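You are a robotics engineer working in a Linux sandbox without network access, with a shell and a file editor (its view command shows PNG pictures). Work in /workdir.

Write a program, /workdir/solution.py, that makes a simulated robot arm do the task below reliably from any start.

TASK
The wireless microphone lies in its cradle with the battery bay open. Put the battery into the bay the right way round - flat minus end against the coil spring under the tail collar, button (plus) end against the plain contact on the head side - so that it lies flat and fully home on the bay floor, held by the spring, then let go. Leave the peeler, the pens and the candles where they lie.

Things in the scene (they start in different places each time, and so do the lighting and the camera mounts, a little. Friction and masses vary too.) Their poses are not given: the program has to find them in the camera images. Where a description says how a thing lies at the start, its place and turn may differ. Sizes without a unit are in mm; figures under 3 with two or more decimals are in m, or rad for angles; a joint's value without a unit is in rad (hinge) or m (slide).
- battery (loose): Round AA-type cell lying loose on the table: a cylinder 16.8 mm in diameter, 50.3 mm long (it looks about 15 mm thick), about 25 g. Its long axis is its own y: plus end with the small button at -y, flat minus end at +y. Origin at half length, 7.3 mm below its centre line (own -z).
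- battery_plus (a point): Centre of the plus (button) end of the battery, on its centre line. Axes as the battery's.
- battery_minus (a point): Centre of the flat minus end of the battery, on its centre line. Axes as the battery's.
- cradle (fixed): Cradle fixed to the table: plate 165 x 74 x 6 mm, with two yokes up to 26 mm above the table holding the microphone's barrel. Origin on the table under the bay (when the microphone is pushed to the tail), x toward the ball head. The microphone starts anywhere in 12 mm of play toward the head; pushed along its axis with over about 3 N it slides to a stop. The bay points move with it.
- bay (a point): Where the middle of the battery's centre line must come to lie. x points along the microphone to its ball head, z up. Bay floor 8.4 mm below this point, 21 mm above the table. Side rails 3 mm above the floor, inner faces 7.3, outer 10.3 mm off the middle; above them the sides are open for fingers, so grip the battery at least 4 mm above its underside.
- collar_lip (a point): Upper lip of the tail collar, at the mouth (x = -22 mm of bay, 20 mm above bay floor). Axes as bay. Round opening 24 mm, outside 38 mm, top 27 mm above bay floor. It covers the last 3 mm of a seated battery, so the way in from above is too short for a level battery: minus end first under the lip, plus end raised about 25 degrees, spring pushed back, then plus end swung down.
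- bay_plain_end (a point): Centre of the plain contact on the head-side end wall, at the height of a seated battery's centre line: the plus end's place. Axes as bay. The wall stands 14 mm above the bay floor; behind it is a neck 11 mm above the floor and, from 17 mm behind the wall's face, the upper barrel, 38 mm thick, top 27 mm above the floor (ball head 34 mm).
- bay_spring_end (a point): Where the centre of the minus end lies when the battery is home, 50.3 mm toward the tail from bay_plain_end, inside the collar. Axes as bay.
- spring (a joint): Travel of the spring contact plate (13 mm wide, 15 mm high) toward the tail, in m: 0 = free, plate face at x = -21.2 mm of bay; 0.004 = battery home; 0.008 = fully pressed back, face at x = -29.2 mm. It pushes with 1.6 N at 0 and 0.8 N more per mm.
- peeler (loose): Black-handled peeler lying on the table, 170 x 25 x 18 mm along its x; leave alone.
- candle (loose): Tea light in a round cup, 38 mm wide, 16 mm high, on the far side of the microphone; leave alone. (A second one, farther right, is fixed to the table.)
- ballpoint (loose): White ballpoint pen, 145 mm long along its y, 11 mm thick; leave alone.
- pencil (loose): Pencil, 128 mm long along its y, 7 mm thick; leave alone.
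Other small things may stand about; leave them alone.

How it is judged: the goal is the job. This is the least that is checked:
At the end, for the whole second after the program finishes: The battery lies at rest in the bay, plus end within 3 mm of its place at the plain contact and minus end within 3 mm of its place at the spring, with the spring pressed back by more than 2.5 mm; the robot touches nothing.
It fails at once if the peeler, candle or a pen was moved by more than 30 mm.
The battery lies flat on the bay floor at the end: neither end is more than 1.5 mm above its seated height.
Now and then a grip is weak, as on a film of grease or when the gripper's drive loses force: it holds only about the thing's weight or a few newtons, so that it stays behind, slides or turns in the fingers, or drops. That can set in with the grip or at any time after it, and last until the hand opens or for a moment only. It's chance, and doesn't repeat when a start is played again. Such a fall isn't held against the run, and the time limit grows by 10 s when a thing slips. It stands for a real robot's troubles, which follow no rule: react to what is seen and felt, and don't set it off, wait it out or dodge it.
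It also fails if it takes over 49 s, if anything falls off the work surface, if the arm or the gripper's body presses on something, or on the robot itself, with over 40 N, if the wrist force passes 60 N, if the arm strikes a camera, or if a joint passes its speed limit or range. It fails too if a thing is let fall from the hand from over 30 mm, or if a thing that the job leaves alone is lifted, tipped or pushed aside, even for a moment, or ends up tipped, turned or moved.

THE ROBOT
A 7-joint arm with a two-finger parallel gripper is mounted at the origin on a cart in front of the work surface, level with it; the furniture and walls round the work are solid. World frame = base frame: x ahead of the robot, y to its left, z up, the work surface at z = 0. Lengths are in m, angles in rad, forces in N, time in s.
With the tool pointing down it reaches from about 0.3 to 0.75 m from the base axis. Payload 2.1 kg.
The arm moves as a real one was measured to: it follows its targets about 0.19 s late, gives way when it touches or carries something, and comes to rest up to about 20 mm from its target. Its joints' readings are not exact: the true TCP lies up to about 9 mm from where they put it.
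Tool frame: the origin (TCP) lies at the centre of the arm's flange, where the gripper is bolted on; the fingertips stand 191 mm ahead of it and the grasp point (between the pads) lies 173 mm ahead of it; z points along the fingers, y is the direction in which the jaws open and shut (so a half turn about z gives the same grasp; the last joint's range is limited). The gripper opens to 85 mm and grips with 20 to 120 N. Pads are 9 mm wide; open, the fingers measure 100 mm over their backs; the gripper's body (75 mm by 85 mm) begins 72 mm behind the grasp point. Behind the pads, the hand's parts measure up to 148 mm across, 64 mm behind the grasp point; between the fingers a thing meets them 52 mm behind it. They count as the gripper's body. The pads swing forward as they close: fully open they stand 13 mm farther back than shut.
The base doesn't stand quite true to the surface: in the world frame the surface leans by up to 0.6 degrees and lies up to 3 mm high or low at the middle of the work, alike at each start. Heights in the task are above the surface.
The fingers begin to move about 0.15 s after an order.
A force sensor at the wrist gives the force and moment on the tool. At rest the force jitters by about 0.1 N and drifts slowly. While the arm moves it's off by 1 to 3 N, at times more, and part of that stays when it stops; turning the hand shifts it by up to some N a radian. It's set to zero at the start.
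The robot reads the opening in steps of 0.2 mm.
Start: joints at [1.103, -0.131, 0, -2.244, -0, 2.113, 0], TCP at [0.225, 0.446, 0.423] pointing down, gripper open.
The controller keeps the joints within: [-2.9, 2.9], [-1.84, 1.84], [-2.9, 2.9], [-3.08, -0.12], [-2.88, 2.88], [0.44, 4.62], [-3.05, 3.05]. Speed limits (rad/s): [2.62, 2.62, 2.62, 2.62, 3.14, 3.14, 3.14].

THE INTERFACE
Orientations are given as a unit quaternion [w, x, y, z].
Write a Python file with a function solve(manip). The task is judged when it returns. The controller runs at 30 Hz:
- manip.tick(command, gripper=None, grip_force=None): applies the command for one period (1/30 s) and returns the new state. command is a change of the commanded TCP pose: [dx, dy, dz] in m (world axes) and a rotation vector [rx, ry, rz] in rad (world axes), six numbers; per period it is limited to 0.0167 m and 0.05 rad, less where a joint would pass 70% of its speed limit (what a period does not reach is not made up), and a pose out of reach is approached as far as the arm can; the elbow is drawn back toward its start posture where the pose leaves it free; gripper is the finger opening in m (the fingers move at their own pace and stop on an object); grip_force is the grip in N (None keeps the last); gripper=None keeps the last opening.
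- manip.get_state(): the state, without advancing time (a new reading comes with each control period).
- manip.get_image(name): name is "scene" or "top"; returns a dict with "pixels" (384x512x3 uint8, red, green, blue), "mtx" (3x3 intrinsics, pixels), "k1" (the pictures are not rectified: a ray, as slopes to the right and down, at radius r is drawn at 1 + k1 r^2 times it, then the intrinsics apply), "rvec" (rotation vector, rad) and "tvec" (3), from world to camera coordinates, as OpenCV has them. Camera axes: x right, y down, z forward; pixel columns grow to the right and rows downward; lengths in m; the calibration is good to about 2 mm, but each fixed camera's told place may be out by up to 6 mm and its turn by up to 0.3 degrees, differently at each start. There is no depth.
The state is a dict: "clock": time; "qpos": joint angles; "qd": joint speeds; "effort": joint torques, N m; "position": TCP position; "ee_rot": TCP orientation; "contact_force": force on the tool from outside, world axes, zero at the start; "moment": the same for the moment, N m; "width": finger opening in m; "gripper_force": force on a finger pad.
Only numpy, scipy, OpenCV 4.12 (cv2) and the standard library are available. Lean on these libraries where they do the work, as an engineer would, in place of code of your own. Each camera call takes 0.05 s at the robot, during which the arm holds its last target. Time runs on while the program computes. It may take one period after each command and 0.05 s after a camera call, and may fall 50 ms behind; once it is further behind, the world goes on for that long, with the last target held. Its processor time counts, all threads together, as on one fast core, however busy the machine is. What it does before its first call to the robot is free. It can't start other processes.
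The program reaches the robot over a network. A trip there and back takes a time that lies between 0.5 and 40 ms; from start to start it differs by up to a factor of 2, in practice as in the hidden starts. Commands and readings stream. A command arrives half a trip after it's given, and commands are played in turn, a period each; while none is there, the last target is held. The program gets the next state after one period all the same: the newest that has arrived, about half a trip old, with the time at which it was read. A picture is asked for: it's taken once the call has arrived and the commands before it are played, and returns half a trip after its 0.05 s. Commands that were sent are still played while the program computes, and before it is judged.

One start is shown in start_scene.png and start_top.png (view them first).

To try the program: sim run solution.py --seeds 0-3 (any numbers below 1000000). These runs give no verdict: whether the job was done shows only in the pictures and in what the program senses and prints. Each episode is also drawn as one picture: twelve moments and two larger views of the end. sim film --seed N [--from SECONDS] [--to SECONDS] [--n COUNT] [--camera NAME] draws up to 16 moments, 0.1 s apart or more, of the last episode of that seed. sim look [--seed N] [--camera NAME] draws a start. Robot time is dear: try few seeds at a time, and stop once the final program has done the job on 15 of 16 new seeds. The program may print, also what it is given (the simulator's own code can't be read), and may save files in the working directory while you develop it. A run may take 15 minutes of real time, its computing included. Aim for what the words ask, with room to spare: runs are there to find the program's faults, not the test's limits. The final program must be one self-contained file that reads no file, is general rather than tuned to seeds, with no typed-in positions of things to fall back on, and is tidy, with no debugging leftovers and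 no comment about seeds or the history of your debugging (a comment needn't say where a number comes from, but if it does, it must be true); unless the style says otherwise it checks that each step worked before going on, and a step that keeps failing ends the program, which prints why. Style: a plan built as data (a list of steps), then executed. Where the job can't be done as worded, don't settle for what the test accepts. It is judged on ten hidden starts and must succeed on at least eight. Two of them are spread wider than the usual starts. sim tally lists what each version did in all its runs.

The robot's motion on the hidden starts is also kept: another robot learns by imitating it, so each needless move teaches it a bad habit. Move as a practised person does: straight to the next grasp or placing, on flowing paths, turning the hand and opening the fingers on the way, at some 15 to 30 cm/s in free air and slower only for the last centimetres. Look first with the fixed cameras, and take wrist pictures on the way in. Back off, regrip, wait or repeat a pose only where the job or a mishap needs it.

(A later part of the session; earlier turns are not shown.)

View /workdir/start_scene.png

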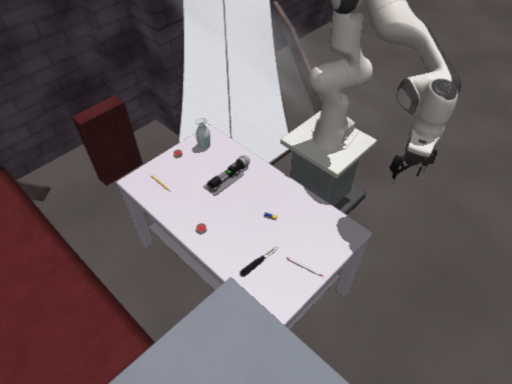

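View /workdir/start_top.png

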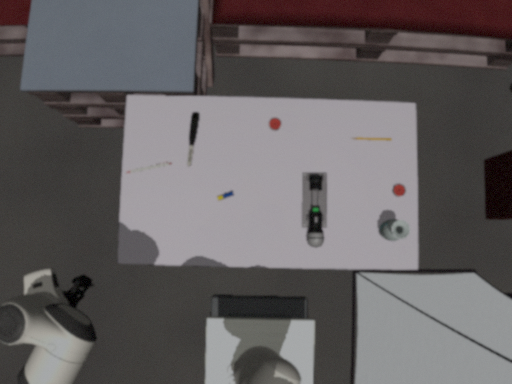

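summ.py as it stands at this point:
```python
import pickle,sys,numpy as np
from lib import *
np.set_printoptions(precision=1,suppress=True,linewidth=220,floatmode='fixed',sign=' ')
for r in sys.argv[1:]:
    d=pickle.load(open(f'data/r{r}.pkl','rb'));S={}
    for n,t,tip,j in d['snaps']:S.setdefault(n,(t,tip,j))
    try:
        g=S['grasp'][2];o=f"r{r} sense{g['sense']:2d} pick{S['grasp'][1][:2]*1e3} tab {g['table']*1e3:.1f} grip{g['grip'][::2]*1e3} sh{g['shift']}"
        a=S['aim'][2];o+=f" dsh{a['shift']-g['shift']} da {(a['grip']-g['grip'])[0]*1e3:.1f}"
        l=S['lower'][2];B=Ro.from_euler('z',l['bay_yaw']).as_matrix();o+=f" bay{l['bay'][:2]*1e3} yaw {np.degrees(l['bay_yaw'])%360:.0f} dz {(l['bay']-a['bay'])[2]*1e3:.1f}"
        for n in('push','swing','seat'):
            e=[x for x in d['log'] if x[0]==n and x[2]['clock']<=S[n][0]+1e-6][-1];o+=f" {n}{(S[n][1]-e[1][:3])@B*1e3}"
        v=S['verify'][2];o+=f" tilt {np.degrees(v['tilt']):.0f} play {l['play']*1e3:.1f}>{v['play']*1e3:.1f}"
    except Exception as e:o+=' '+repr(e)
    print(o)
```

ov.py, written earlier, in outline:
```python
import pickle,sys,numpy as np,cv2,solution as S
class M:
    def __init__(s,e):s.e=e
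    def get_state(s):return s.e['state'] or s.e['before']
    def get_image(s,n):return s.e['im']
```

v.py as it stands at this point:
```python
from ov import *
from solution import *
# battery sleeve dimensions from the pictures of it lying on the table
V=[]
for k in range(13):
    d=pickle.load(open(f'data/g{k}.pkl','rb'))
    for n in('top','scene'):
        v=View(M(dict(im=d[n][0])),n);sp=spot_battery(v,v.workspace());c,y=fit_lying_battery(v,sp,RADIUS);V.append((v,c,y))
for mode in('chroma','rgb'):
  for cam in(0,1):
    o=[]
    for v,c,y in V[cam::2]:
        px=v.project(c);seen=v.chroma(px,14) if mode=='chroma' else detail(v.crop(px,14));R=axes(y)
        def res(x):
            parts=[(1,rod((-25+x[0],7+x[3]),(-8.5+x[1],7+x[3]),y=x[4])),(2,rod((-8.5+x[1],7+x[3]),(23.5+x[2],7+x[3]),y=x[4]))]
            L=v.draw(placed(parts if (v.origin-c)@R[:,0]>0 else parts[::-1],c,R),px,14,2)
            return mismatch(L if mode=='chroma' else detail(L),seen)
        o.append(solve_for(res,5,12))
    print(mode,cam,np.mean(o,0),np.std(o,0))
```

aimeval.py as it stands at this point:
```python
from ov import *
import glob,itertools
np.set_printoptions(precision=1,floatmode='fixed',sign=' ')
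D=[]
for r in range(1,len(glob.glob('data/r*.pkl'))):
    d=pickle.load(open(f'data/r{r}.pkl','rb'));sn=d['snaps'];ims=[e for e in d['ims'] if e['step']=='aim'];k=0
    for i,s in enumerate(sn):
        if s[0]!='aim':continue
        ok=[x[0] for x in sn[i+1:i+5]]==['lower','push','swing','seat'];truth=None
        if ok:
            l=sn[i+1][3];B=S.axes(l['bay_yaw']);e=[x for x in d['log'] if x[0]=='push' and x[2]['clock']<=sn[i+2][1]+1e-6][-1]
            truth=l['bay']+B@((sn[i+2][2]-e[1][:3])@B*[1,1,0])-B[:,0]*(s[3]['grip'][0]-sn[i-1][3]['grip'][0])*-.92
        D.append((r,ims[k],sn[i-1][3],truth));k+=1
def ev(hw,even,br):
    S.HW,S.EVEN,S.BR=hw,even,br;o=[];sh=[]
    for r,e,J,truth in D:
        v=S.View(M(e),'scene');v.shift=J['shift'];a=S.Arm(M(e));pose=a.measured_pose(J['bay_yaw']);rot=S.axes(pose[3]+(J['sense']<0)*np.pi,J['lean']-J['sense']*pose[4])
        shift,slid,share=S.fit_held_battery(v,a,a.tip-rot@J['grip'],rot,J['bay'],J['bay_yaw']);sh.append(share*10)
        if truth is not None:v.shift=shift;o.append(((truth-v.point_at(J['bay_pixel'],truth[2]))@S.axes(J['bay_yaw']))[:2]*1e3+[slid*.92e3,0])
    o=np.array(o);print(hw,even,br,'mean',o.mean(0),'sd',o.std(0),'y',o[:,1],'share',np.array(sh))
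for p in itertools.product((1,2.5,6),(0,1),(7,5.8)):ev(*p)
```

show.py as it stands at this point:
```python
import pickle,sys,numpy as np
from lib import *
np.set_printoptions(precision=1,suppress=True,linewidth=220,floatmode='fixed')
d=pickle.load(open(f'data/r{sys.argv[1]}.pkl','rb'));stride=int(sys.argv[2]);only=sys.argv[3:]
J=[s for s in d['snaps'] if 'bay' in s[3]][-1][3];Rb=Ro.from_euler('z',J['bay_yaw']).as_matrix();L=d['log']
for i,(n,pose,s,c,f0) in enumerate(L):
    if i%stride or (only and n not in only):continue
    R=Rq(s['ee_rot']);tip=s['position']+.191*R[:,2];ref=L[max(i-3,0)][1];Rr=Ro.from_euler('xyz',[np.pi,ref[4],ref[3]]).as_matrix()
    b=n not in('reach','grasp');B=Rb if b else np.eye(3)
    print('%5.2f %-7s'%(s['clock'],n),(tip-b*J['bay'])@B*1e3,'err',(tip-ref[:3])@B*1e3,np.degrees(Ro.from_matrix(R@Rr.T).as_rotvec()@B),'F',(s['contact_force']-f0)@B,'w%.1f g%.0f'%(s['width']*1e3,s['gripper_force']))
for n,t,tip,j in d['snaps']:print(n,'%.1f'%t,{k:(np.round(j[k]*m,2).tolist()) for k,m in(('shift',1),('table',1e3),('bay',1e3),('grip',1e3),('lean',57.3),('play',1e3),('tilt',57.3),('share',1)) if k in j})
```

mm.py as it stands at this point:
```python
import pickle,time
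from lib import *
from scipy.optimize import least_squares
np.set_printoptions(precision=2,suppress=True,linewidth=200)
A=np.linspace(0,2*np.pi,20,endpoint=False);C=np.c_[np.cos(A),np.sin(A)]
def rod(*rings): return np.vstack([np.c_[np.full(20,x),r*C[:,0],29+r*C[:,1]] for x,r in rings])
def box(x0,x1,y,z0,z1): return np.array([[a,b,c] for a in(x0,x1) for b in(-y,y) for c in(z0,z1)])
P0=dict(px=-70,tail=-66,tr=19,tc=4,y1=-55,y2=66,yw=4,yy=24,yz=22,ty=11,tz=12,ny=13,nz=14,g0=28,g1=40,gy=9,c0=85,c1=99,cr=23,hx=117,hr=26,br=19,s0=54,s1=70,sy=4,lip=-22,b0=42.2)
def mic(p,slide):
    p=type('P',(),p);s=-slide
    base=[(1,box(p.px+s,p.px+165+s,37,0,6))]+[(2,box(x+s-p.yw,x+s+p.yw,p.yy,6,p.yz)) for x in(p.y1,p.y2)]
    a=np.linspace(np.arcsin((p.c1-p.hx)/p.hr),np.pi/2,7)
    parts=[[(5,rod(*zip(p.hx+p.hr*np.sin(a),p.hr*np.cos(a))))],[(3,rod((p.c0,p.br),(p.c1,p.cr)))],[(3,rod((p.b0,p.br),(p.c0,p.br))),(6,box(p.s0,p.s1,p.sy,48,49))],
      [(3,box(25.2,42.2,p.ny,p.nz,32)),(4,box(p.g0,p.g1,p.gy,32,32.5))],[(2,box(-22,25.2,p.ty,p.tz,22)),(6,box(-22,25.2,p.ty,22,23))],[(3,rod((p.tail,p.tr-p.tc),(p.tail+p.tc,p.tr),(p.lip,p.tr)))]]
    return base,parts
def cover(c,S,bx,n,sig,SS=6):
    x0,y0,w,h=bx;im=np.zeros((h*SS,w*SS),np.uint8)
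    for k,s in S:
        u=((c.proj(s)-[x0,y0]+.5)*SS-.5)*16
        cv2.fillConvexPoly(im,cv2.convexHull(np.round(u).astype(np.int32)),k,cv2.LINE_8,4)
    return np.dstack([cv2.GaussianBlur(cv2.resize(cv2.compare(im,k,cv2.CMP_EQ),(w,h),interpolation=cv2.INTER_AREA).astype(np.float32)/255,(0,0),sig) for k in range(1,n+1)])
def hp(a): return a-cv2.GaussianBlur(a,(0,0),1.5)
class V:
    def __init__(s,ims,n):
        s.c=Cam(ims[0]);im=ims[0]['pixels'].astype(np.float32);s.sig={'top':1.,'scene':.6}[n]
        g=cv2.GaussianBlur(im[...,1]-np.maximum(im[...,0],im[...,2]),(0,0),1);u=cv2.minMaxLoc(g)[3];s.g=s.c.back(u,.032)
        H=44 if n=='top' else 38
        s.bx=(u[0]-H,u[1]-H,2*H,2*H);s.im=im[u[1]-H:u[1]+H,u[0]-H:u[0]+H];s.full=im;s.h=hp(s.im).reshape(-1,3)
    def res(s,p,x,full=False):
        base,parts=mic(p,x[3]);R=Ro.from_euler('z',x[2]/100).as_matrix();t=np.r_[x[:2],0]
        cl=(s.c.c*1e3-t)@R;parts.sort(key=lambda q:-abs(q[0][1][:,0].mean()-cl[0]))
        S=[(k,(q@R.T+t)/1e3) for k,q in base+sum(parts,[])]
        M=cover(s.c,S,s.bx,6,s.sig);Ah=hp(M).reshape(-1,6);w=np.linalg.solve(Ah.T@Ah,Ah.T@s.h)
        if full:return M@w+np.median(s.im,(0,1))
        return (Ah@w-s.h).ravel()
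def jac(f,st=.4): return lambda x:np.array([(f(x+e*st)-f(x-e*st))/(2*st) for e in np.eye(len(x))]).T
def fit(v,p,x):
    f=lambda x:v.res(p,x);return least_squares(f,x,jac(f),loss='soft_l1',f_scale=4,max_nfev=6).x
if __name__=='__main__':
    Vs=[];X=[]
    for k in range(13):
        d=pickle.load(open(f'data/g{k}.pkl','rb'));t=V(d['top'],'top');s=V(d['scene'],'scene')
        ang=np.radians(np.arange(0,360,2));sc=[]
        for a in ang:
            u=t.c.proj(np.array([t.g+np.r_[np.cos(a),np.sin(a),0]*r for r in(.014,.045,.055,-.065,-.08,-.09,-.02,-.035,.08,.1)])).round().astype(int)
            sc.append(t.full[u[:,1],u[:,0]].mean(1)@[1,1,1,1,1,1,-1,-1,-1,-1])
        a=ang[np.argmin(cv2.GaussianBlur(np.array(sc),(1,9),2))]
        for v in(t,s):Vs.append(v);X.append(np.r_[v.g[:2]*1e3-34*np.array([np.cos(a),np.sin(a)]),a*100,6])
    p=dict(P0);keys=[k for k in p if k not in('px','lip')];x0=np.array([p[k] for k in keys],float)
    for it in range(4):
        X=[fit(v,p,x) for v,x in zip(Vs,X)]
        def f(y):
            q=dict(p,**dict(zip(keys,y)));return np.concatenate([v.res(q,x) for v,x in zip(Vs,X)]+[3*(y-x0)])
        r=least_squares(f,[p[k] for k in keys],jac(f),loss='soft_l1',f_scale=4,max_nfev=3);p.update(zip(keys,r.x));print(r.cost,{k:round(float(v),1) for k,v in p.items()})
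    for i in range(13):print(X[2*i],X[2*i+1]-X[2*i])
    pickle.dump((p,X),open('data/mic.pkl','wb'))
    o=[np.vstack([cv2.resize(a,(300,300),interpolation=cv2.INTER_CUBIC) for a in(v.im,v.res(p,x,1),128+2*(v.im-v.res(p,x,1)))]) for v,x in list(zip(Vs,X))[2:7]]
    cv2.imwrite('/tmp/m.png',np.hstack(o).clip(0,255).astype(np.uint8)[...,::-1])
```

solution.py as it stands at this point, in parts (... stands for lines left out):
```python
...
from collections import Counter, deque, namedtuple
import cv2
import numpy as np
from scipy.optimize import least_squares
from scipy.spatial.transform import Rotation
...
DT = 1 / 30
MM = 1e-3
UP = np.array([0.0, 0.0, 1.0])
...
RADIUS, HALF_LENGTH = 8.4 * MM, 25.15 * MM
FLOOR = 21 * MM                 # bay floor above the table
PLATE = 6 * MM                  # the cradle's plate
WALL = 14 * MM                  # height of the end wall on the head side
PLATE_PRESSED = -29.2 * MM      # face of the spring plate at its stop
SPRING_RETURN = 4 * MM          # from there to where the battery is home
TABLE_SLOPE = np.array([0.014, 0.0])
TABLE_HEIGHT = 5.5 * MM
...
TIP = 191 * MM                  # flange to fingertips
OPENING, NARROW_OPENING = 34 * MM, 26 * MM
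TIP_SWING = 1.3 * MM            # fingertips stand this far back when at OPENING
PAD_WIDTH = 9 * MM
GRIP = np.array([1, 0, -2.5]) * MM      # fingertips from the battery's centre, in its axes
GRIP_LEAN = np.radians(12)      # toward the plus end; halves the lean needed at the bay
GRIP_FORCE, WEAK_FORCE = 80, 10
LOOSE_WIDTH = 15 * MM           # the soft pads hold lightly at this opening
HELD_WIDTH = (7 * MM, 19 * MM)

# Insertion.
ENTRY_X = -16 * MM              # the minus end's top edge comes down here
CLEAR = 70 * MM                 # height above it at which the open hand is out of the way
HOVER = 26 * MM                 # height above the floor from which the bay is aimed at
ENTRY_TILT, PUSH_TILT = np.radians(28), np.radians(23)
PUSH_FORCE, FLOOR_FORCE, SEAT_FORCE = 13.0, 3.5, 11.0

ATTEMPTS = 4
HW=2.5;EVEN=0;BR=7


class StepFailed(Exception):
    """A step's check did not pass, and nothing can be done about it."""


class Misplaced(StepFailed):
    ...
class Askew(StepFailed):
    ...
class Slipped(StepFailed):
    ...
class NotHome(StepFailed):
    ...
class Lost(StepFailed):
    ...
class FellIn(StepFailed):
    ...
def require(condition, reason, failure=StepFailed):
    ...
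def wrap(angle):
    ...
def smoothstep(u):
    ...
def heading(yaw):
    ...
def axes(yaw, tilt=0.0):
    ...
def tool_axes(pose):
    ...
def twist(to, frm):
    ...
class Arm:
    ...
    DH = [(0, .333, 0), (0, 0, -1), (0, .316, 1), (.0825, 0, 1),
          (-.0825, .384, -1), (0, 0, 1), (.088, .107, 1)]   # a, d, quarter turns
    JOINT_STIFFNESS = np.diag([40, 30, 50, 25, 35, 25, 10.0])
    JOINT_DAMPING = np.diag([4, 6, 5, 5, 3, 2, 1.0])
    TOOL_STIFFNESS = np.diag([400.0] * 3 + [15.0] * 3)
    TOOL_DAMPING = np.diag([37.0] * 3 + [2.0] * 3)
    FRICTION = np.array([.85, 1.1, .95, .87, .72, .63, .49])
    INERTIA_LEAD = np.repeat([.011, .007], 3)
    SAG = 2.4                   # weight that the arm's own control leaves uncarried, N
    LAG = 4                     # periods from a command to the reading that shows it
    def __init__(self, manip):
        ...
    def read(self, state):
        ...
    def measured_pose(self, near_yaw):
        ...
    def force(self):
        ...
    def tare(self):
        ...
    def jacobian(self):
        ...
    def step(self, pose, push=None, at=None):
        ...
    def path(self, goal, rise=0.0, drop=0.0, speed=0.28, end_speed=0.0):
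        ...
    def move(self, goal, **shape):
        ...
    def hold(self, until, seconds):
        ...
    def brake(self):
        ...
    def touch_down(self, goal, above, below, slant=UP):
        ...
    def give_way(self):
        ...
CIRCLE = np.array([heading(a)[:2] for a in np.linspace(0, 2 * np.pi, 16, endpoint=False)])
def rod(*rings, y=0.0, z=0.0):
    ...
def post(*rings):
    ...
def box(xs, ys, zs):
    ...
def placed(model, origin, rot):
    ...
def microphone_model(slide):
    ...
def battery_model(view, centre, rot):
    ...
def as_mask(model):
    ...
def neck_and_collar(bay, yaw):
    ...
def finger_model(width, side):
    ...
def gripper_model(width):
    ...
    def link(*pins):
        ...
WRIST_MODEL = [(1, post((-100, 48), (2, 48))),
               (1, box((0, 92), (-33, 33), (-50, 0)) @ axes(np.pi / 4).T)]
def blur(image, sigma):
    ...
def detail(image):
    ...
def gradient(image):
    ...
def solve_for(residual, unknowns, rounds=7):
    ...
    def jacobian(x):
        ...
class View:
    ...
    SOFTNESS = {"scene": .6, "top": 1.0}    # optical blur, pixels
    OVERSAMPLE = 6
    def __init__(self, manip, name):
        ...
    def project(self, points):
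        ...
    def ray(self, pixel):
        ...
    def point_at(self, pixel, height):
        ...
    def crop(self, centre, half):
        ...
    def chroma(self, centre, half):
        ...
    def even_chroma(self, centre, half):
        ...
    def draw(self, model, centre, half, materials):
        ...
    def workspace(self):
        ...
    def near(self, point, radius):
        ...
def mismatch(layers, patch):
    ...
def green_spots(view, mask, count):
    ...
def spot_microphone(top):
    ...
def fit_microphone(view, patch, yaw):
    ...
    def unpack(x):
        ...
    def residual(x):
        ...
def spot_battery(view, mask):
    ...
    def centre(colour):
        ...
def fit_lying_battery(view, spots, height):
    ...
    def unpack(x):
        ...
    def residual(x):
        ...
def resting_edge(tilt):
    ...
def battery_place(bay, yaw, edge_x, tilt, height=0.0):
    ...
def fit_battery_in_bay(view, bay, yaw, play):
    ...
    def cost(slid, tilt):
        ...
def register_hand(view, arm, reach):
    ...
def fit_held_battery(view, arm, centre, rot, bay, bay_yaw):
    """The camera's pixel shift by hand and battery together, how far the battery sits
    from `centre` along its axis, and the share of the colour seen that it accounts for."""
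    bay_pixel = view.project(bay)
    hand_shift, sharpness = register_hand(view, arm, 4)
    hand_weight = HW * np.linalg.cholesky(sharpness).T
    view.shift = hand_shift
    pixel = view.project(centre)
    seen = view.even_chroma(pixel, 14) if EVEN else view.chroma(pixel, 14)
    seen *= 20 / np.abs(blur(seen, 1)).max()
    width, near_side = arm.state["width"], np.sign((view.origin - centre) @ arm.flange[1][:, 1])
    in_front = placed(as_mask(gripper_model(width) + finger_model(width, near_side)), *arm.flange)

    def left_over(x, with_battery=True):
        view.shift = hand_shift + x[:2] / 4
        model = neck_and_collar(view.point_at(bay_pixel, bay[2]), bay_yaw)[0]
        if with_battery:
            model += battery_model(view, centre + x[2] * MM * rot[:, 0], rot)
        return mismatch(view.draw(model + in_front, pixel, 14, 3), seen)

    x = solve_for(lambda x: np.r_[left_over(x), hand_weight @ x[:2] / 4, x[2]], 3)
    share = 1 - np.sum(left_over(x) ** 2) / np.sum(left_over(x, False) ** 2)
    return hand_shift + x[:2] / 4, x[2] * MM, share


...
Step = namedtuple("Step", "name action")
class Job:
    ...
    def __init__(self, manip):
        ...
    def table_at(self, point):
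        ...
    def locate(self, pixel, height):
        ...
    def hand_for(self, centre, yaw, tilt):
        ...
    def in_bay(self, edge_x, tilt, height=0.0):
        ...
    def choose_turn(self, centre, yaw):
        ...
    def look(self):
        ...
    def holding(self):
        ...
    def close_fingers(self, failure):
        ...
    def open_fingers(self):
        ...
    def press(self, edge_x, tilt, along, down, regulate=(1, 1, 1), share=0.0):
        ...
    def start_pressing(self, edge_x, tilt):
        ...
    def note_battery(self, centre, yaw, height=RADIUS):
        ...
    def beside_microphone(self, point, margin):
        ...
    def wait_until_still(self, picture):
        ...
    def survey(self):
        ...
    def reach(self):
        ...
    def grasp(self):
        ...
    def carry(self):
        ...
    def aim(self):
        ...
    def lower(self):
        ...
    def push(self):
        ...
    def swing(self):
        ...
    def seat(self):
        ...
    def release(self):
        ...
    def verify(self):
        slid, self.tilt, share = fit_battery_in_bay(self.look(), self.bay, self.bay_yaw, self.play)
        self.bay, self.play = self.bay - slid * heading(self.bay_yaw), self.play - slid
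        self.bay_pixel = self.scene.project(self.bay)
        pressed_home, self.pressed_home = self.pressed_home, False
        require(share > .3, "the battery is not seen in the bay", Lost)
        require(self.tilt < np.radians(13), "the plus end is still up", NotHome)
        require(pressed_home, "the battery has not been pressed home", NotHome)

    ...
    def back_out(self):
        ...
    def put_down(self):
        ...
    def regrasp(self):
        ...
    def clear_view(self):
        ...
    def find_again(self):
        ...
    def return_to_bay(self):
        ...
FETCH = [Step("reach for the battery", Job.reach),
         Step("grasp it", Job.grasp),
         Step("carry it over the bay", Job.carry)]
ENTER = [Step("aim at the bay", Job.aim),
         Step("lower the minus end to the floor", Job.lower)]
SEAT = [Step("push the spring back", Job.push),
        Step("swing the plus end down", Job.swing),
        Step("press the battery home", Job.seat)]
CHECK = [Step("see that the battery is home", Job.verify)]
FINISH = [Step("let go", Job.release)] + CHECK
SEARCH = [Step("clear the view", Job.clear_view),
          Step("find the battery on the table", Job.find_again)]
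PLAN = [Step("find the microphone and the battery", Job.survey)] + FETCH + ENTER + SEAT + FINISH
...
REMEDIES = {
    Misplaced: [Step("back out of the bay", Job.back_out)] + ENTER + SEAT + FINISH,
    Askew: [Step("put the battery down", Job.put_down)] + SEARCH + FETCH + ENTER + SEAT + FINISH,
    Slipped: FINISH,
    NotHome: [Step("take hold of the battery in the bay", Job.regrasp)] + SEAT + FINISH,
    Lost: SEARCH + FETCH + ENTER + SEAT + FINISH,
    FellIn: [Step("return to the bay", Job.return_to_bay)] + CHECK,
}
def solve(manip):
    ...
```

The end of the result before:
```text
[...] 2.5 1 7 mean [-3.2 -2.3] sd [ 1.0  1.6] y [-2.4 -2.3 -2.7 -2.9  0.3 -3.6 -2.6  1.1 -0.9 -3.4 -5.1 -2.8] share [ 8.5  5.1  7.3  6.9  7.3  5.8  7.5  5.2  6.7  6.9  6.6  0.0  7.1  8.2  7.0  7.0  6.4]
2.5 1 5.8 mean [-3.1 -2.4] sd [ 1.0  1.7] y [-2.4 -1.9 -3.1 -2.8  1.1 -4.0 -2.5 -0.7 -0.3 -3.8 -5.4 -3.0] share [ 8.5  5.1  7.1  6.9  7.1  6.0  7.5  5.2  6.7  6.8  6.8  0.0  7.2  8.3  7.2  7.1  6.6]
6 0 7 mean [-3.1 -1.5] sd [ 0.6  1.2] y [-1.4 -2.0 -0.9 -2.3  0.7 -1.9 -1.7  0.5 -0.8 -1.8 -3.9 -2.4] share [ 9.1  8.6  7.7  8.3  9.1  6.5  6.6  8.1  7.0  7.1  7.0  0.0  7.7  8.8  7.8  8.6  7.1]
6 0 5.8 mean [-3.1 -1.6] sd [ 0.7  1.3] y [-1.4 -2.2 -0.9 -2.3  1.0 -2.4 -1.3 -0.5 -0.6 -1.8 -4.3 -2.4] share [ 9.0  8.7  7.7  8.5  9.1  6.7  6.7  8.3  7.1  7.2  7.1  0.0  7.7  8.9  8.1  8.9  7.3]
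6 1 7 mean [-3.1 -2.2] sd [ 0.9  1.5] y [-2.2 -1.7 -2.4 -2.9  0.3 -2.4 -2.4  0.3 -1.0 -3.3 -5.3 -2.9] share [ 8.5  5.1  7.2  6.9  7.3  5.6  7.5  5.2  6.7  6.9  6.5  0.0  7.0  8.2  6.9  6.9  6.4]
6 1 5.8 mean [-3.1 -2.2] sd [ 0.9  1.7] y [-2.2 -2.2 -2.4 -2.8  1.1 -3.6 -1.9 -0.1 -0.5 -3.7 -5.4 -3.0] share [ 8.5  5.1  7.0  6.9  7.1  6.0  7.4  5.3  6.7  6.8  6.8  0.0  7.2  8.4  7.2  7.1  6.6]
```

```bash
cd /workdir; sed -i '$d' aimeval.py; sed -i 's/v.shift=shift;/v.shift=shift+[0,even];/; s/S.HW,S.EVEN,S.BR=hw,even,br;//' aimeval.py; echo 'for b in(0,-.2,-.3,-.4,-.5):ev(0,b,0)' >> aimeval.py; python3 - <<'E'
exec(open('/workdir/ed.py').read())
rep("\nHW=2.5;EVEN=0;BR=7","");rep("BR)","7)");rep("HW * np","4 * np");rep("view.even_chroma(pixel, 14) if EVEN else ","")
save()
E
OMP_NUM_THREADS=1 python3 aimeval.py | cut -c1-120; python3 summ.py 12 13 14 15
```

```text
0 0 0 mean [-3.1 -1.6] sd [ 0.6  1.2] y [-1.6 -2.1 -0.8 -2.0  0.7 -2.0 -2.1 -0.2 -0.8 -1.9 -4.1 -2.1] share [ 9.1  8.6  
0 -0.2 0 mean [-2.5 -0.9] sd [ 0.7  1.0] y [-0.6 -1.4 -0.0 -1.1  0.8 -1.1 -1.5  0.6 -0.7 -0.9 -3.2 -1.1] share [ 9.1  8.
0 -0.3 0 mean [-2.3 -0.5] sd [ 0.8  0.9] y [-0.1 -1.1  0.4 -0.6  0.8 -0.6 -1.3  1.0 -0.6 -0.5 -2.7 -0.6] share [ 9.1  8.
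0 -0.4 0 mean [-2.0 -0.1] sd [ 0.9  0.9] y [ 0.4 -0.7  0.8 -0.1  0.8 -0.2 -1.0  1.4 -0.6  0.0 -2.2 -0.1] share [ 9.1  8.
0 -0.5 0 mean [-1.7  0.2] sd [ 1.0  0.9] y [ 0.9 -0.4  1.2  0.3  0.9  0.3 -0.7  1.8 -0.5  0.5 -1.7  0.5] share [ 9.1  8.
r12 sense-1 pick[ 526.0  267.9] tab 5.5 grip[ 0.7 -2.0] sh[ 2.0  0.2] dsh[ 0.8  2.4] da 1.8 bay[ 628.5 -199.5] yaw 167 dz 0.0 push[-4.7 -1.8  0.4] swing[-4.2 -4.1  1.7] seat[-3.2 -4.1  0.3] tilt 0 play 6.8>9.0
r13 sense-1 pick[ 569.9  204.5] tab 5.6 grip[ 1.1 -2.3] sh[ 2.0  1.2] dsh[ 0.6  2.1] da -4.5 bay[ 627.7 -206.6] yaw 171 dz 0.5 push[-3.6 -4.1  0.1] swing[-3.0 -6.8  0.8] seat[-2.1 -6.7 -0.7] tilt 0 play 3.9>0.0
r14 sense-1 pick[ 553.0  113.3] tab 5.6 grip[-0.8 -1.6] sh[ 1.1 -2.2] dsh[ 0.6  1.5] da -1.7 bay[ 594.0 -107.3] yaw 142 dz 0.0 push[-2.8 -2.0  0.7] swing[-0.6 -4.7  2.9] seat[ 0.0 -3.6  1.0] tilt 36 play 2.5>2.0
r15 sense-1 pick[ 529.1  288.5] tab 5.6 grip[-0.7 -2.2] sh[ 0.2 -0.1] dsh[ 0.8  1.4] da -1.8 bay[ 616.7 -118.6] yaw 162 dz 0.0 push[-4.2  0.6 -1.1] swing[-3.4 -1.9  0.5] seat[-2.4 -2.2 -0.7] tilt 18 play 4.0>4.0
```

```bash
cd /workdir; python3 - <<'E'
exec(open('/workdir/ed.py').read())
rep("    return hand_shift + x[:2] / 4, x[2] * MM, share","    return hand_shift + x[:2] / 4 - AIM_BIAS, x[2] * MM, share")
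rep("ENTRY_TILT, PUSH_TILT =","AIM_BIAS = np.array([0, .3])    # pixels; the picture's mean error against where the rails lead\nENTRY_TILT, PUSH_TILT =")
rep('''        self.bay, self.play = self.bay - slid * heading(self.bay_yaw), self.play - slid
        self.bay_pixel = self.scene.project(self.bay)
        pressed_home, self.pressed_home = self.pressed_home, False
        require(share > .3, "the battery is not seen in the bay", Lost)
''','''        pressed_home, self.pressed_home = self.pressed_home, False
        require(share > .3, "the battery is not seen in the bay", Lost)
        self.bay, self.play = self.bay - slid * heading(self.bay_yaw), self.play - slid
        self.bay_pixel = self.scene.project(self.bay)
''')
save()
E
cat >> hooks.py <<'E'
def near_bay(dist):
    st={'on':None}
    def hook(r,g,f):
        n=len(r.log)
        if st['on'] is None and r.name=='carry' and np.linalg.norm((r.job.arm.tip-r.job.bay)[:2])<dist:st['on']=n
        if st['on'] is not None and n-st['on']<5:return .021,f
        return g,f
    return hook
drop_near=near_bay(.10);drop_over=near_bay(.035);weak_carry=weak('carry',14,.0165)
def skew(r,g,f):
    if r.name=='lower' and len(r.log)==r.t0 and not hasattr(r,'sk'):r.sk=0
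    if r.name=='aim':pass
    if r.name=='carry' and not hasattr(r,'done'):
        r.done=1;r.job.lean+=.3
    return g,f
E
for p in drop_near:13 drop_over:14 weak_carry:15 skew:16; do echo "{'hook':'${p%:*}'}" > opts.txt; echo == $p; sim run dev.py --seeds ${p#*:}-${p#*:}; done
```

```text
== drop_near:13
seed 13: ran (23.91 s, 0.38 s of it while the program computed)
  peaks (forces smoothed over 0.04 s; joint_speed as a share of its limit): {'wrist_N': 14.74, 'joint_speed': 0.65}
  printed:
    could not carry it over the bay: the battery dropped
    the battery is home
    r16 survey:0.1 reach:3.6 grasp:5.5 carry:7.5 clear_view:8.5 find_again:11.9 reach:14.2 grasp:16.0 carry:17.8 aim:17.9 lower:18.8 push:19.8 swing:20.8 seat:21.6 release:22.5 verify:22.5
seed 13 drawn, picture: /workdir/pics/film_31_13.png
1 run
== drop_over:14
seed 14: stopped at 49.00 s: out of time (49.0 s, 0.52 s of it while the program computed)
  peaks (forces smoothed over 0.04 s; joint_speed as a share of its limit): {'wrist_N': 18.87, 'joint_speed': 0.55}
  printed:
    could not carry it over the bay: the battery dropped
    could not aim at the bay: the battery is not seen where it was gripped
    could not push the spring back: the battery slid in the fingers
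    could not see that the battery is home: the battery has not been pressed home
    could not push the spring back: the battery caught short of the spring's stop
    could not push the spring back: the battery caught short of the spring's stop
    could not back out of the bay: the battery has turned in the fingers
    r17 survey:0.1 reach:2.6 grasp:4.5 carry:7.8 clear_view:8.8 find_again:12.5 reach:14.6 grasp:16.5 carry:18.6 aim:18.6 put_down:22.4 clear_view:23.4 find_again:27.5 reach:29.7 grasp:31.6 carry:33.7 aim:33.7 lower:35.0 push:35.9 release:36.9 verify:36.9 regrasp:38.7 push:39.7 back_out:40.8 aim:40.9 lower:41.5 push:42.5 back_out:43.6 put_down:47.7 clear_view:48.7 find_again:49.0
seed 14 drawn, picture: /workdir/pics/film_32_14.png
1 run
== weak_carry:15
seed 15: ran (20.14 s, 0.23 s of it while the program computed)
  peaks (forces smoothed over 0.04 s; joint_speed as a share of its limit): {'wrist_N': 15.41, 'joint_speed': 0.64}
  printed:
    could not carry it over the bay: the grip went weak
    the battery is home
    r18 survey:0.1 reach:2.2 grasp:4.0 carry:4.7 put_down:7.6 clear_view:8.7 find_again:9.0 reach:9.4 grasp:11.3 carry:14.0 aim:14.1 lower:15.0 push:16.0 swing:17.0 seat:17.8 release:18.7 verify:18.8
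seed 15 drawn, picture: /workdir/pics/film_33_15.png
1 run
== skew:16
seed 16: ran (12.04 s, 0.22 s of it while the program computed)
  peaks (forces smoothed over 0.04 s; joint_speed as a share of its limit): {'wrist_N': 18.08, 'joint_speed': 0.7}
  printed:
    the battery is home
    r19 survey:0.1 reach:2.3 grasp:4.2 carry:5.8 aim:5.9 lower:6.8 push:7.9 swing:8.9 seat:9.7 release:10.6 verify:10.7
seed 16 drawn, picture: /workdir/pics/film_34_16.png
1 run
```

```bash
cd /workdir; python3 summ.py 16 17 18 19; python3 show.py 17 100000 none | cut -c1-220; cat > v.py <<'E'
from ov import *
d=pickle.load(open(f'data/r{sys.argv[1]}.pkl','rb'));out=[];bay=d['snaps'][0][3]['bay'];last=None
for e in d['ims']:
    k=(e['step'],e['cam'])
    if k==last:out.pop()
    last=k
    v=S.View(M(e),e['cam']);o=cv2.resize(255*(v.crop(v.project(bay),30)/255)**.7,None,fx=5,fy=5,interpolation=cv2.INTER_CUBIC).clip(0,255).astype(np.uint8)
    cv2.putText(o,'%s %.1f'%(e['step'],e['before']['clock']),(5,20),0,.6,(255,0,0),2);out.append(o)
out+=[out[0]*0]*(-len(out)%5)
cv2.imwrite('/tmp/m.png',np.vstack([np.hstack(out[i:i+5]) for i in range(0,len(out),5)])[...,::-1])
E
python3 v.py 17
```

View /tmp/m.png

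```text
r16 sense-1 pick[ 575.1  269.5] tab 5.6 grip[ 1.6 -2.9] sh[ 2.1 -0.1] dsh[ 0.5  1.1] da -5.9 bay[ 581.3 -149.2] yaw 169 dz 0.3 push[-1.9 -0.7  0.4] swing[-1.1 -3.9  1.1] seat[-0.2 -3.7 -0.3] tilt 0 play 1.1>0.0
r17 sense 1 pick[ 625.7  292.9] tab 5.8 grip[ 2.0 -2.5] sh[ 1.4  1.0] dsh[ 4.4  2.6] da 1.8 bay[ 624.7    0.2] yaw 200 dz -4.6 push[-13.9  -1.1  -1.7] IndexError('list index out of range')
r18 sense-1 pick[ 440.6  240.4] tab 5.6 grip[ 0.5 -2.2] sh[ 1.2 -0.2] dsh[ 1.3  2.3] da -0.6 bay[ 655.5 -128.0] yaw 156 dz 0.2 push[-3.4  0.6  1.1] swing[-2.2 -2.5  1.6] seat[-1.4 -2.1 -0.1] tilt 0 play 7.6>0.0
r19 sense-1 pick[ 523.3  282.2] tab 5.4 grip[-0.7 -2.2] sh[ 1.4  2.3] dsh[ 1.1 -0.2] da -3.3 bay[ 452.8   42.9] yaw 203 dz -0.3 push[-0.7 -1.8 -2.7] swing[ 0.8 -2.5  2.7] seat[-0.4 -0.9  0.8] tilt 10 play 5.4>0.0
survey 0.1 {'shift': [0.0, 0.0], 'table': 5.5, 'bay': [626.31, 14.46, 35.96], 'play': 7.62}
reach 2.6 {'shift': [1.38, 0.97], 'table': 5.5, 'bay': [626.31, 14.46, 35.96], 'grip': [1.0, 0.0, -2.5], 'lean': 12.0, 'play': 7.62}
grasp 4.5 {'shift': [1.38, 0.97], 'table': 5.84, 'bay': [626.31, 14.46, 35.96], 'grip': [1.95, -0.0, -2.47], 'lean': 12.04, 'play': 7.62}
carry 7.8 {'shift': [1.38, 0.97], 'table': 5.84, 'bay': [627.02, 7.8, 36.31], 'grip': [1.95, -0.0, -2.47], 'lean': 12.04, 'play': 7.62}
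clear_view 8.8 {'shift': [1.38, 0.97], 'table': 5.84, 'bay': [627.02, 7.8, 36.31], 'grip': [1.95, -0.0, -2.47], 'lean': 12.04, 'play': 7.62}
find_again 12.5 {'shift': [1.38, 0.97], 'table': 5.84, 'bay': [627.02, 7.8, 36.31], 'grip': [1.95, -0.0, -2.47], 'lean': 12.04, 'play': 7.62}
reach 14.6 {'shift': [1.45, 2.15], 'table': 5.84, 'bay': [627.02, 7.8, 36.31], 'grip': [1.0, 0.0, -2.5], 'lean': 12.0, 'play': 7.62}
grasp 16.5 {'shift': [1.45, 2.15], 'table': 4.88, 'bay': [627.02, 7.8, 36.31], 'grip': [3.8, 0.0, -2.34], 'lean': 11.68, 'play': 7.62}
carry 18.6 {'shift': [1.45, 2.15], 'table': 4.88, 'bay': [622.97, 2.86, 35.29], 'grip': [3.8, 0.0, -2.34], 'lean': 11.68, 'play': 7.62}
aim 18.6 {'shift': [5.77, 3.6], 'table': 4.88, 'bay': [622.97, 2.86, 35.29], 'grip': [3.8, 0.0, -2.34], 'lean': 11.68, 'play': 7.62}
put_down 22.4 {'shift': [5.77, 3.6], 'table': 4.88, 'bay': [622.97, 2.86, 35.29], 'grip': [3.8, 0.0, -2.34], 'lean': 11.68, 'play': 7.62}
clear_view 23.4 {'shift': [5.77, 3.6], 'table': 4.88, 'bay': [622.97, 2.86, 35.29], 'grip': [3.8, 0.0, -2.34], 'lean': 11.68, 'play': 7.62}
find_again 27.5 {'shift': [5.77, 3.6], 'table': 4.88, 'bay': [622.97, 2.86, 35.29], 'grip': [3.8, 0.0, -2.34], 'lean': 11.68, 'play': 7.62}
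reach 29.7 {'shift': [2.09, 2.78], 'table': 4.88, 'bay': [622.97, 2.86, 35.29], 'grip': [1.0, 0.0, -2.5], 'lean': 12.0, 'play': 7.62}
grasp 31.6 {'shift': [2.09, 2.78], 'table': 4.47, 'bay': [622.97, 2.86, 35.29], 'grip': [0.9, 0.0, -2.74], 'lean': 11.91, 'play': 7.62}
carry 33.7 {'shift': [2.09, 2.78], 'table': 4.47, 'bay': [622.45, -1.24, 34.87], 'grip': [0.9, 0.0, -2.74], 'lean': 11.91, 'play': 7.62}
aim 33.7 {'shift': [2.24, 1.51], 'table': 4.47, 'bay': [626.91, 2.86, 34.94], 'grip': [4.03, 0.0, -2.74], 'lean': 11.91, 'play': 7.62}
lower 35.0 {'shift': [2.24, 1.51], 'table': 4.47, 'bay': [624.7, 0.16, 30.66], 'grip': [4.03, 0.0, -2.74], 'lean': 11.91, 'play': 7.62}
push 35.9 {'shift': [2.24, 1.51], 'table': 4.47, 'bay': [624.7, 0.16, 30.66], 'grip': [4.03, 0.0, -2.74], 'lean': 11.91, 'play': 7.62, 'tilt': 23.0}
release 36.9 {'shift': [1.98, 1.41], 'table': 4.47, 'bay': [624.31, 1.18, 30.66], 'grip': [4.03, 0.0, -2.74], 'lean': 11.91, 'play': 7.62, 'tilt': 23.0}
verify 36.9 {'shift': [1.98, 1.41], 'table': 4.47, 'bay': [624.9, 1.4, 30.66], 'grip': [4.03, 0.0, -2.74], 'lean': 11.91, 'play': 7.0, 'tilt': 8.0}
regrasp 38.7 {'shift': [1.98, 1.41], 'table': 4.47, 'bay': [624.9, 1.4, 30.66], 'grip': [1.0, 0.0, -2.5], 'lean': 12.0, 'play': 7.0, 'tilt': 5.0}
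push 39.7 {'shift': [1.98, 1.41], 'table': 4.47, 'bay': [624.9, 1.4, 30.66], 'grip': [1.0, 0.0, -2.5], 'lean': 12.0, 'play': 7.0, 'tilt': 5.0}
back_out 40.8 {'shift': [1.98, 1.41], 'table': 4.47, 'bay': [624.9, 1.4, 30.66], 'grip': [1.0, 0.0, -2.5], 'lean': 12.0, 'play': 7.0, 'tilt': 5.0}
aim 40.9 {'shift': [1.87, 1.21], 'table': 4.47, 'bay': [627.45, 5.08, 34.94], 'grip': [3.9, 0.0, -2.5], 'lean': 12.0, 'play': 7.0, 'tilt': 5.0}
lower 41.5 {'shift': [1.87, 1.21], 'table': 4.47, 'bay': [628.39, 6.22, 36.75], 'grip': [3.9, 0.0, -2.5], 'lean': 12.0, 'play': 7.0, 'tilt': 5.0}
push 42.5 {'shift': [1.87, 1.21], 'table': 4.47, 'bay': [628.39, 6.22, 36.75], 'grip': [3.9, 0.0, -2.5], 'lean': 12.0, 'play': 7.0, 'tilt': 23.0}
back_out 43.6 {'shift': [1.87, 1.21], 'table': 4.47, 'bay': [628.39, 6.22, 36.75], 'grip': [3.9, 0.0, -2.5], 'lean': 12.0, 'play': 7.0, 'tilt': 23.0}
put_down 47.7 {'shift': [1.87, 1.21], 'table': 4.47, 'bay': [628.39, 6.22, 36.75], 'grip': [3.9, 0.0, -2.5], 'lean': 12.0, 'play': 7.0, 'tilt': 23.0}
clear_view 48.7 {'shift': [1.87, 1.21], 'table': 4.47, 'bay': [628.39, 6.22, 36.75], 'grip': [3.9, 0.0, -2.5], 'lean': 12.0, 'play': 7.0, 'tilt': 23.0}
find_again 49.0 {'shift': [1.87, 1.21], 'table': 4.47, 'bay': [628.39, 6.22, 36.75], 'grip': [3.9, 0.0, -2.5], 'lean': 12.0, 'play': 7.0, 'tilt': 23.0}
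```

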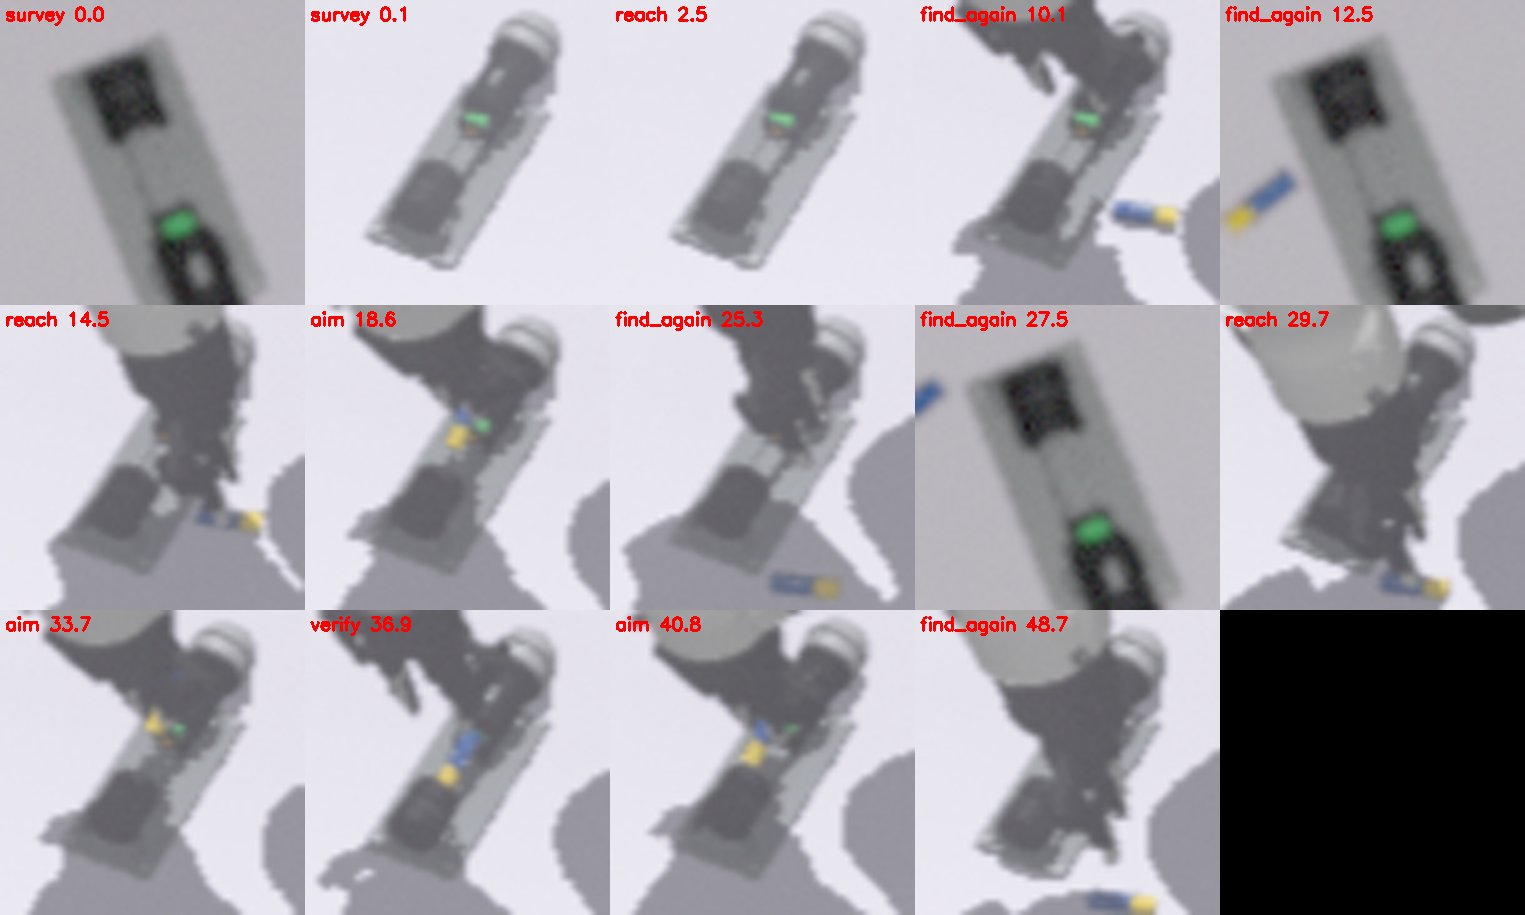

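```bash
cd /workdir; cat > v.py <<'E'
from ov import *
d=pickle.load(open(f'data/r{sys.argv[1]}.pkl','rb'));out=[]
for e in d['ims']:
    if e['step'] not in('reach','aim'):continue
    J=[s for s in d['snaps'] if s[0]==e['step'] and s[1]>=M(e).get_state()['clock']-1e-6][0][3]
    v=S.View(M(e),'scene');a=S.Arm(M(e));v.shift=J['shift'];H=27;Z=9;px=v.project(a.tip-.05*a.flange[1][:,2]);print(e['step'],J['sense'],J['shift'],a.state['qpos'],a.tip)
    o=cv2.resize(255*(v.crop(px,H)/230).clip(0,1)**.9,None,fx=Z,fy=Z,interpolation=cv2.INTER_CUBIC).clip(0,255).astype(np.uint8)
    T=cv2.resize(v.draw(S.placed(S.gripper_model(a.state['width']),*a.flange),px,H,1)[...,0],None,fx=Z,fy=Z,interpolation=cv2.INTER_CUBIC);o[abs(T-.5)<.03]=(255,0,0)
    outline(o,v,S.placed(S.WRIST_MODEL,*a.flange),px,H,Z,(0,255,255))
    if e['step']=='aim':
        s=J['sense'];R=a.flange[1]@np.diag([1,-1,-1])@S.axes(0,s*J['lean'])@S.axes((s<0)*np.pi);c=a.tip-R@J['grip']
    else:R=S.axes(J['battery_yaw']);c=v.point_at(J['battery_pixel'],.014)
    outline(o,v,S.battery_model(v,c,R),px,H,Z,(255,255,255));out.append(o)
out+=[out[0]*0]*(-len(out)%3)
cv2.imwrite('/tmp/m.png',np.vstack([np.hstack(out[i:i+3]) for i in range(0,len(out),3)])[...,::-1])
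E
python3 v.py 17
```

View /tmp/m.png

```text
reach 1 [1.38 0.97] [ 0.63  0.8  -0.18 -1.39 -0.03  2.04 -0.79] [0.62 0.3  0.04]
reach 1 [1.45 2.15] [ 0.12  0.55 -0.07 -1.81  0.26  2.23  0.8 ] [0.61 0.07 0.04]
aim 1 [5.77 3.6 ] [ 0.27  0.62 -0.28 -1.61  0.07  1.94  2.76] [ 0.61 -0.    0.07]
reach 1 [2.09 2.78] [ 0.1   0.72 -0.03 -1.53  0.22  2.11  0.85] [0.67 0.09 0.04]
aim 1 [2.24 1.51] [ 0.27  0.63 -0.29 -1.61  0.08  1.95  2.75] [ 0.61 -0.01  0.07]
aim 1 [1.87 1.21] [ 0.08  0.63 -0.07 -1.61 -0.05  1.97  2.84] [ 0.61 -0.    0.06]
```

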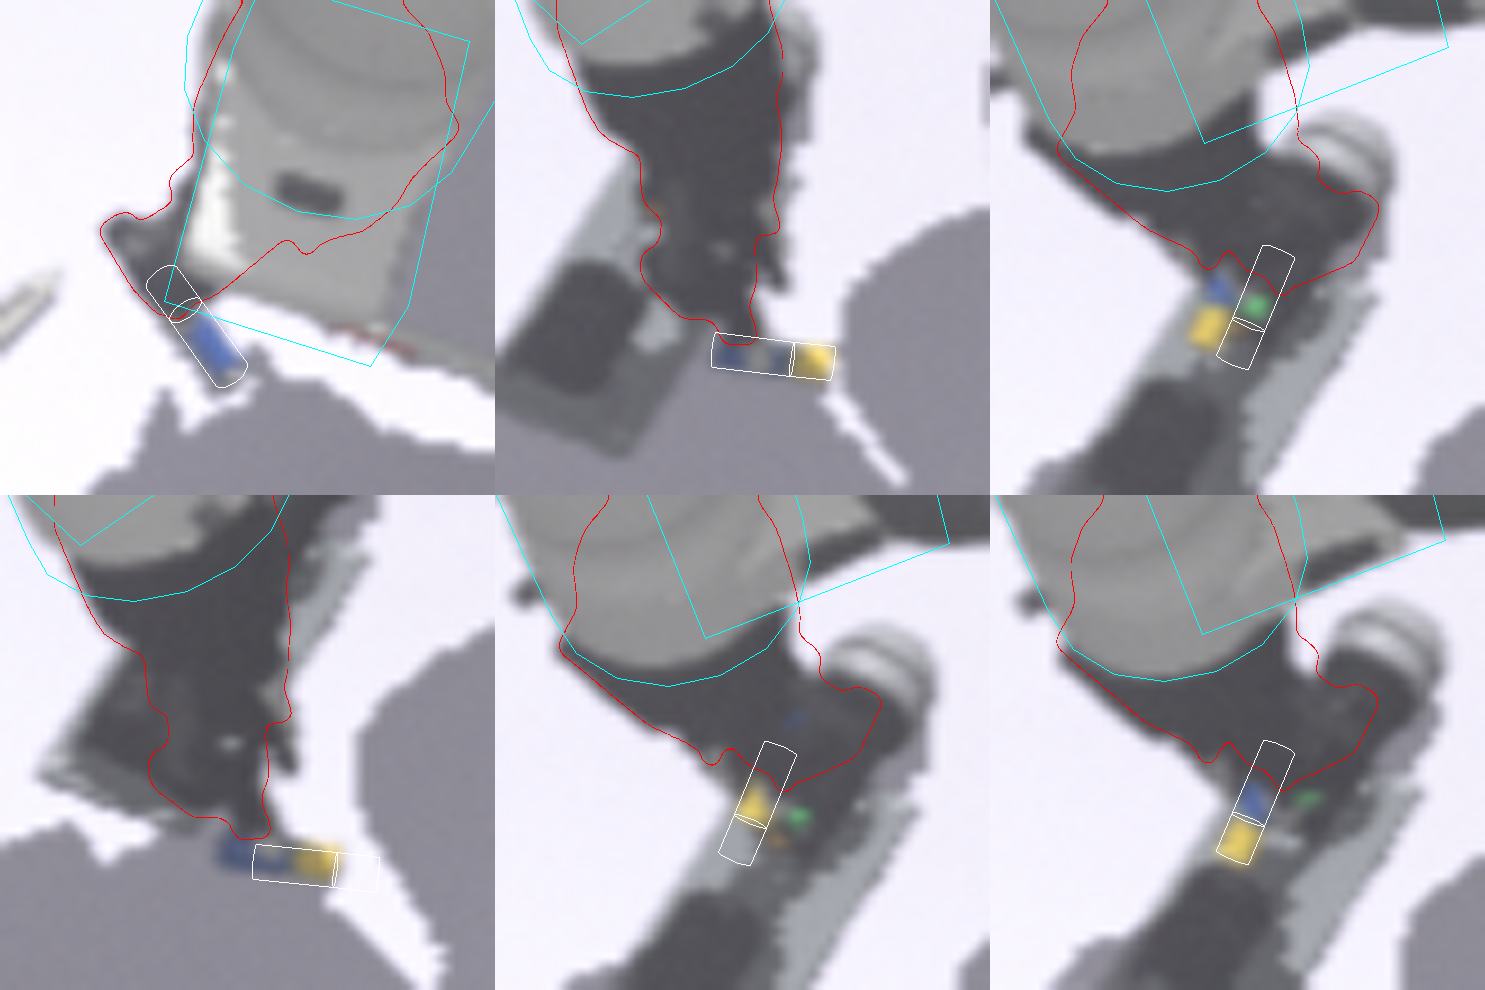

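```bash
cd /workdir; cat > v3.py <<'E'
from ov import *
import glob
seen=set();o=[]
for r in range(1,len(glob.glob('data/r*.pkl'))):
    d=pickle.load(open(f'data/r{r}.pkl','rb'));e=d['ims'][1];f=d['ims'][2]
    a,Wa=S.register_hand(S.View(M(e),'scene'),S.Arm(M(e)),8);b,W=S.register_hand(S.View(M(f),'scene'),S.Arm(M(f)),8);o.append(b-a)
    print(r,a,b-a,np.linalg.eigvalsh(W),S.Arm(M(f)).tip,np.degrees(d['snaps'][1][3]['battery_yaw']).round()%360)
print(np.mean(o,0),np.std(o,0))
E
python3 v3.py
```

```text
1 [ 2.47 -1.58] [0.85 0.3 ] [ 7.04 10.64] [0.54 0.17 0.04] 57.0
2 [-1.42  0.78] [ 1.2 -0.8] [ 8.23 18.21] [0.56 0.17 0.04] 173.0
3 [-0.32 -2.08] [1.25 0.25] [ 7.12 10.24] [0.53 0.34 0.04] 45.0
4 [0.93 2.12] [ 0.85 -0.5 ] [1.8  8.06] [0.47 0.28 0.04] 296.0
5 [-1.67  1.82] [ 1.3  -0.45] [0.92 8.05] [0.51 0.15 0.04] 316.0
6 [1.53 0.47] [ 1.1 -0.6] [ 3.87 13.7 ] [0.54 0.11 0.04] 156.0
7 [-1.17  0.32] [ 0.6  -0.15] [3.05 7.46] [0.49 0.2  0.04] 89.0
8 [-1.88 -0.58] [ 0.55 -0.9 ] [1.57 8.24] [0.45 0.25 0.04] 300.0
9 [-1.92  1.82] [ 0.45 -0.6 ] [2.34 9.88] [0.44 0.11 0.04] 111.0
10 [-1.92  1.82] [ 0.5 -0.6] [2.35 9.88] [0.44 0.11 0.04] 111.0
11 [1.53 0.47] [ 1.05 -0.55] [ 3.87 13.7 ] [0.54 0.11 0.04] 156.0
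12 [1.18 0.62] [ 0.8  -0.45] [ 5.92 15.42] [0.52 0.27 0.04] 156.0
13 [1.82 1.32] [ 0.15 -0.15] [2.54 9.71] [0.57 0.21 0.04] 107.0
14 [-0.22 -1.78] [ 1.35 -0.45] [15.42 22.35] [0.54 0.11 0.04] 217.0
15 [-0.58  0.97] [ 0.75 -1.05] [ 8.61 14.88] [0.53 0.29 0.04] 257.0
16 [1.12 0.38] [ 0.95 -0.5 ] [ 7.45 11.17] [0.57 0.27 0.04] 38.0
17 [0.03 1.18] [ 1.35 -0.2 ] [3.01 3.72] [0.62 0.3  0.04] 75.0
18 [0.57 1.12] [ 0.6 -1.3] [1.02 8.74] [0.43 0.24 0.04] 316.0
19 [0.68 2.82] [ 0.7  -0.55] [3.38 6.85] [0.52 0.29 0.04] 275.0
[ 0.86 -0.49] [0.33 0.38]
```

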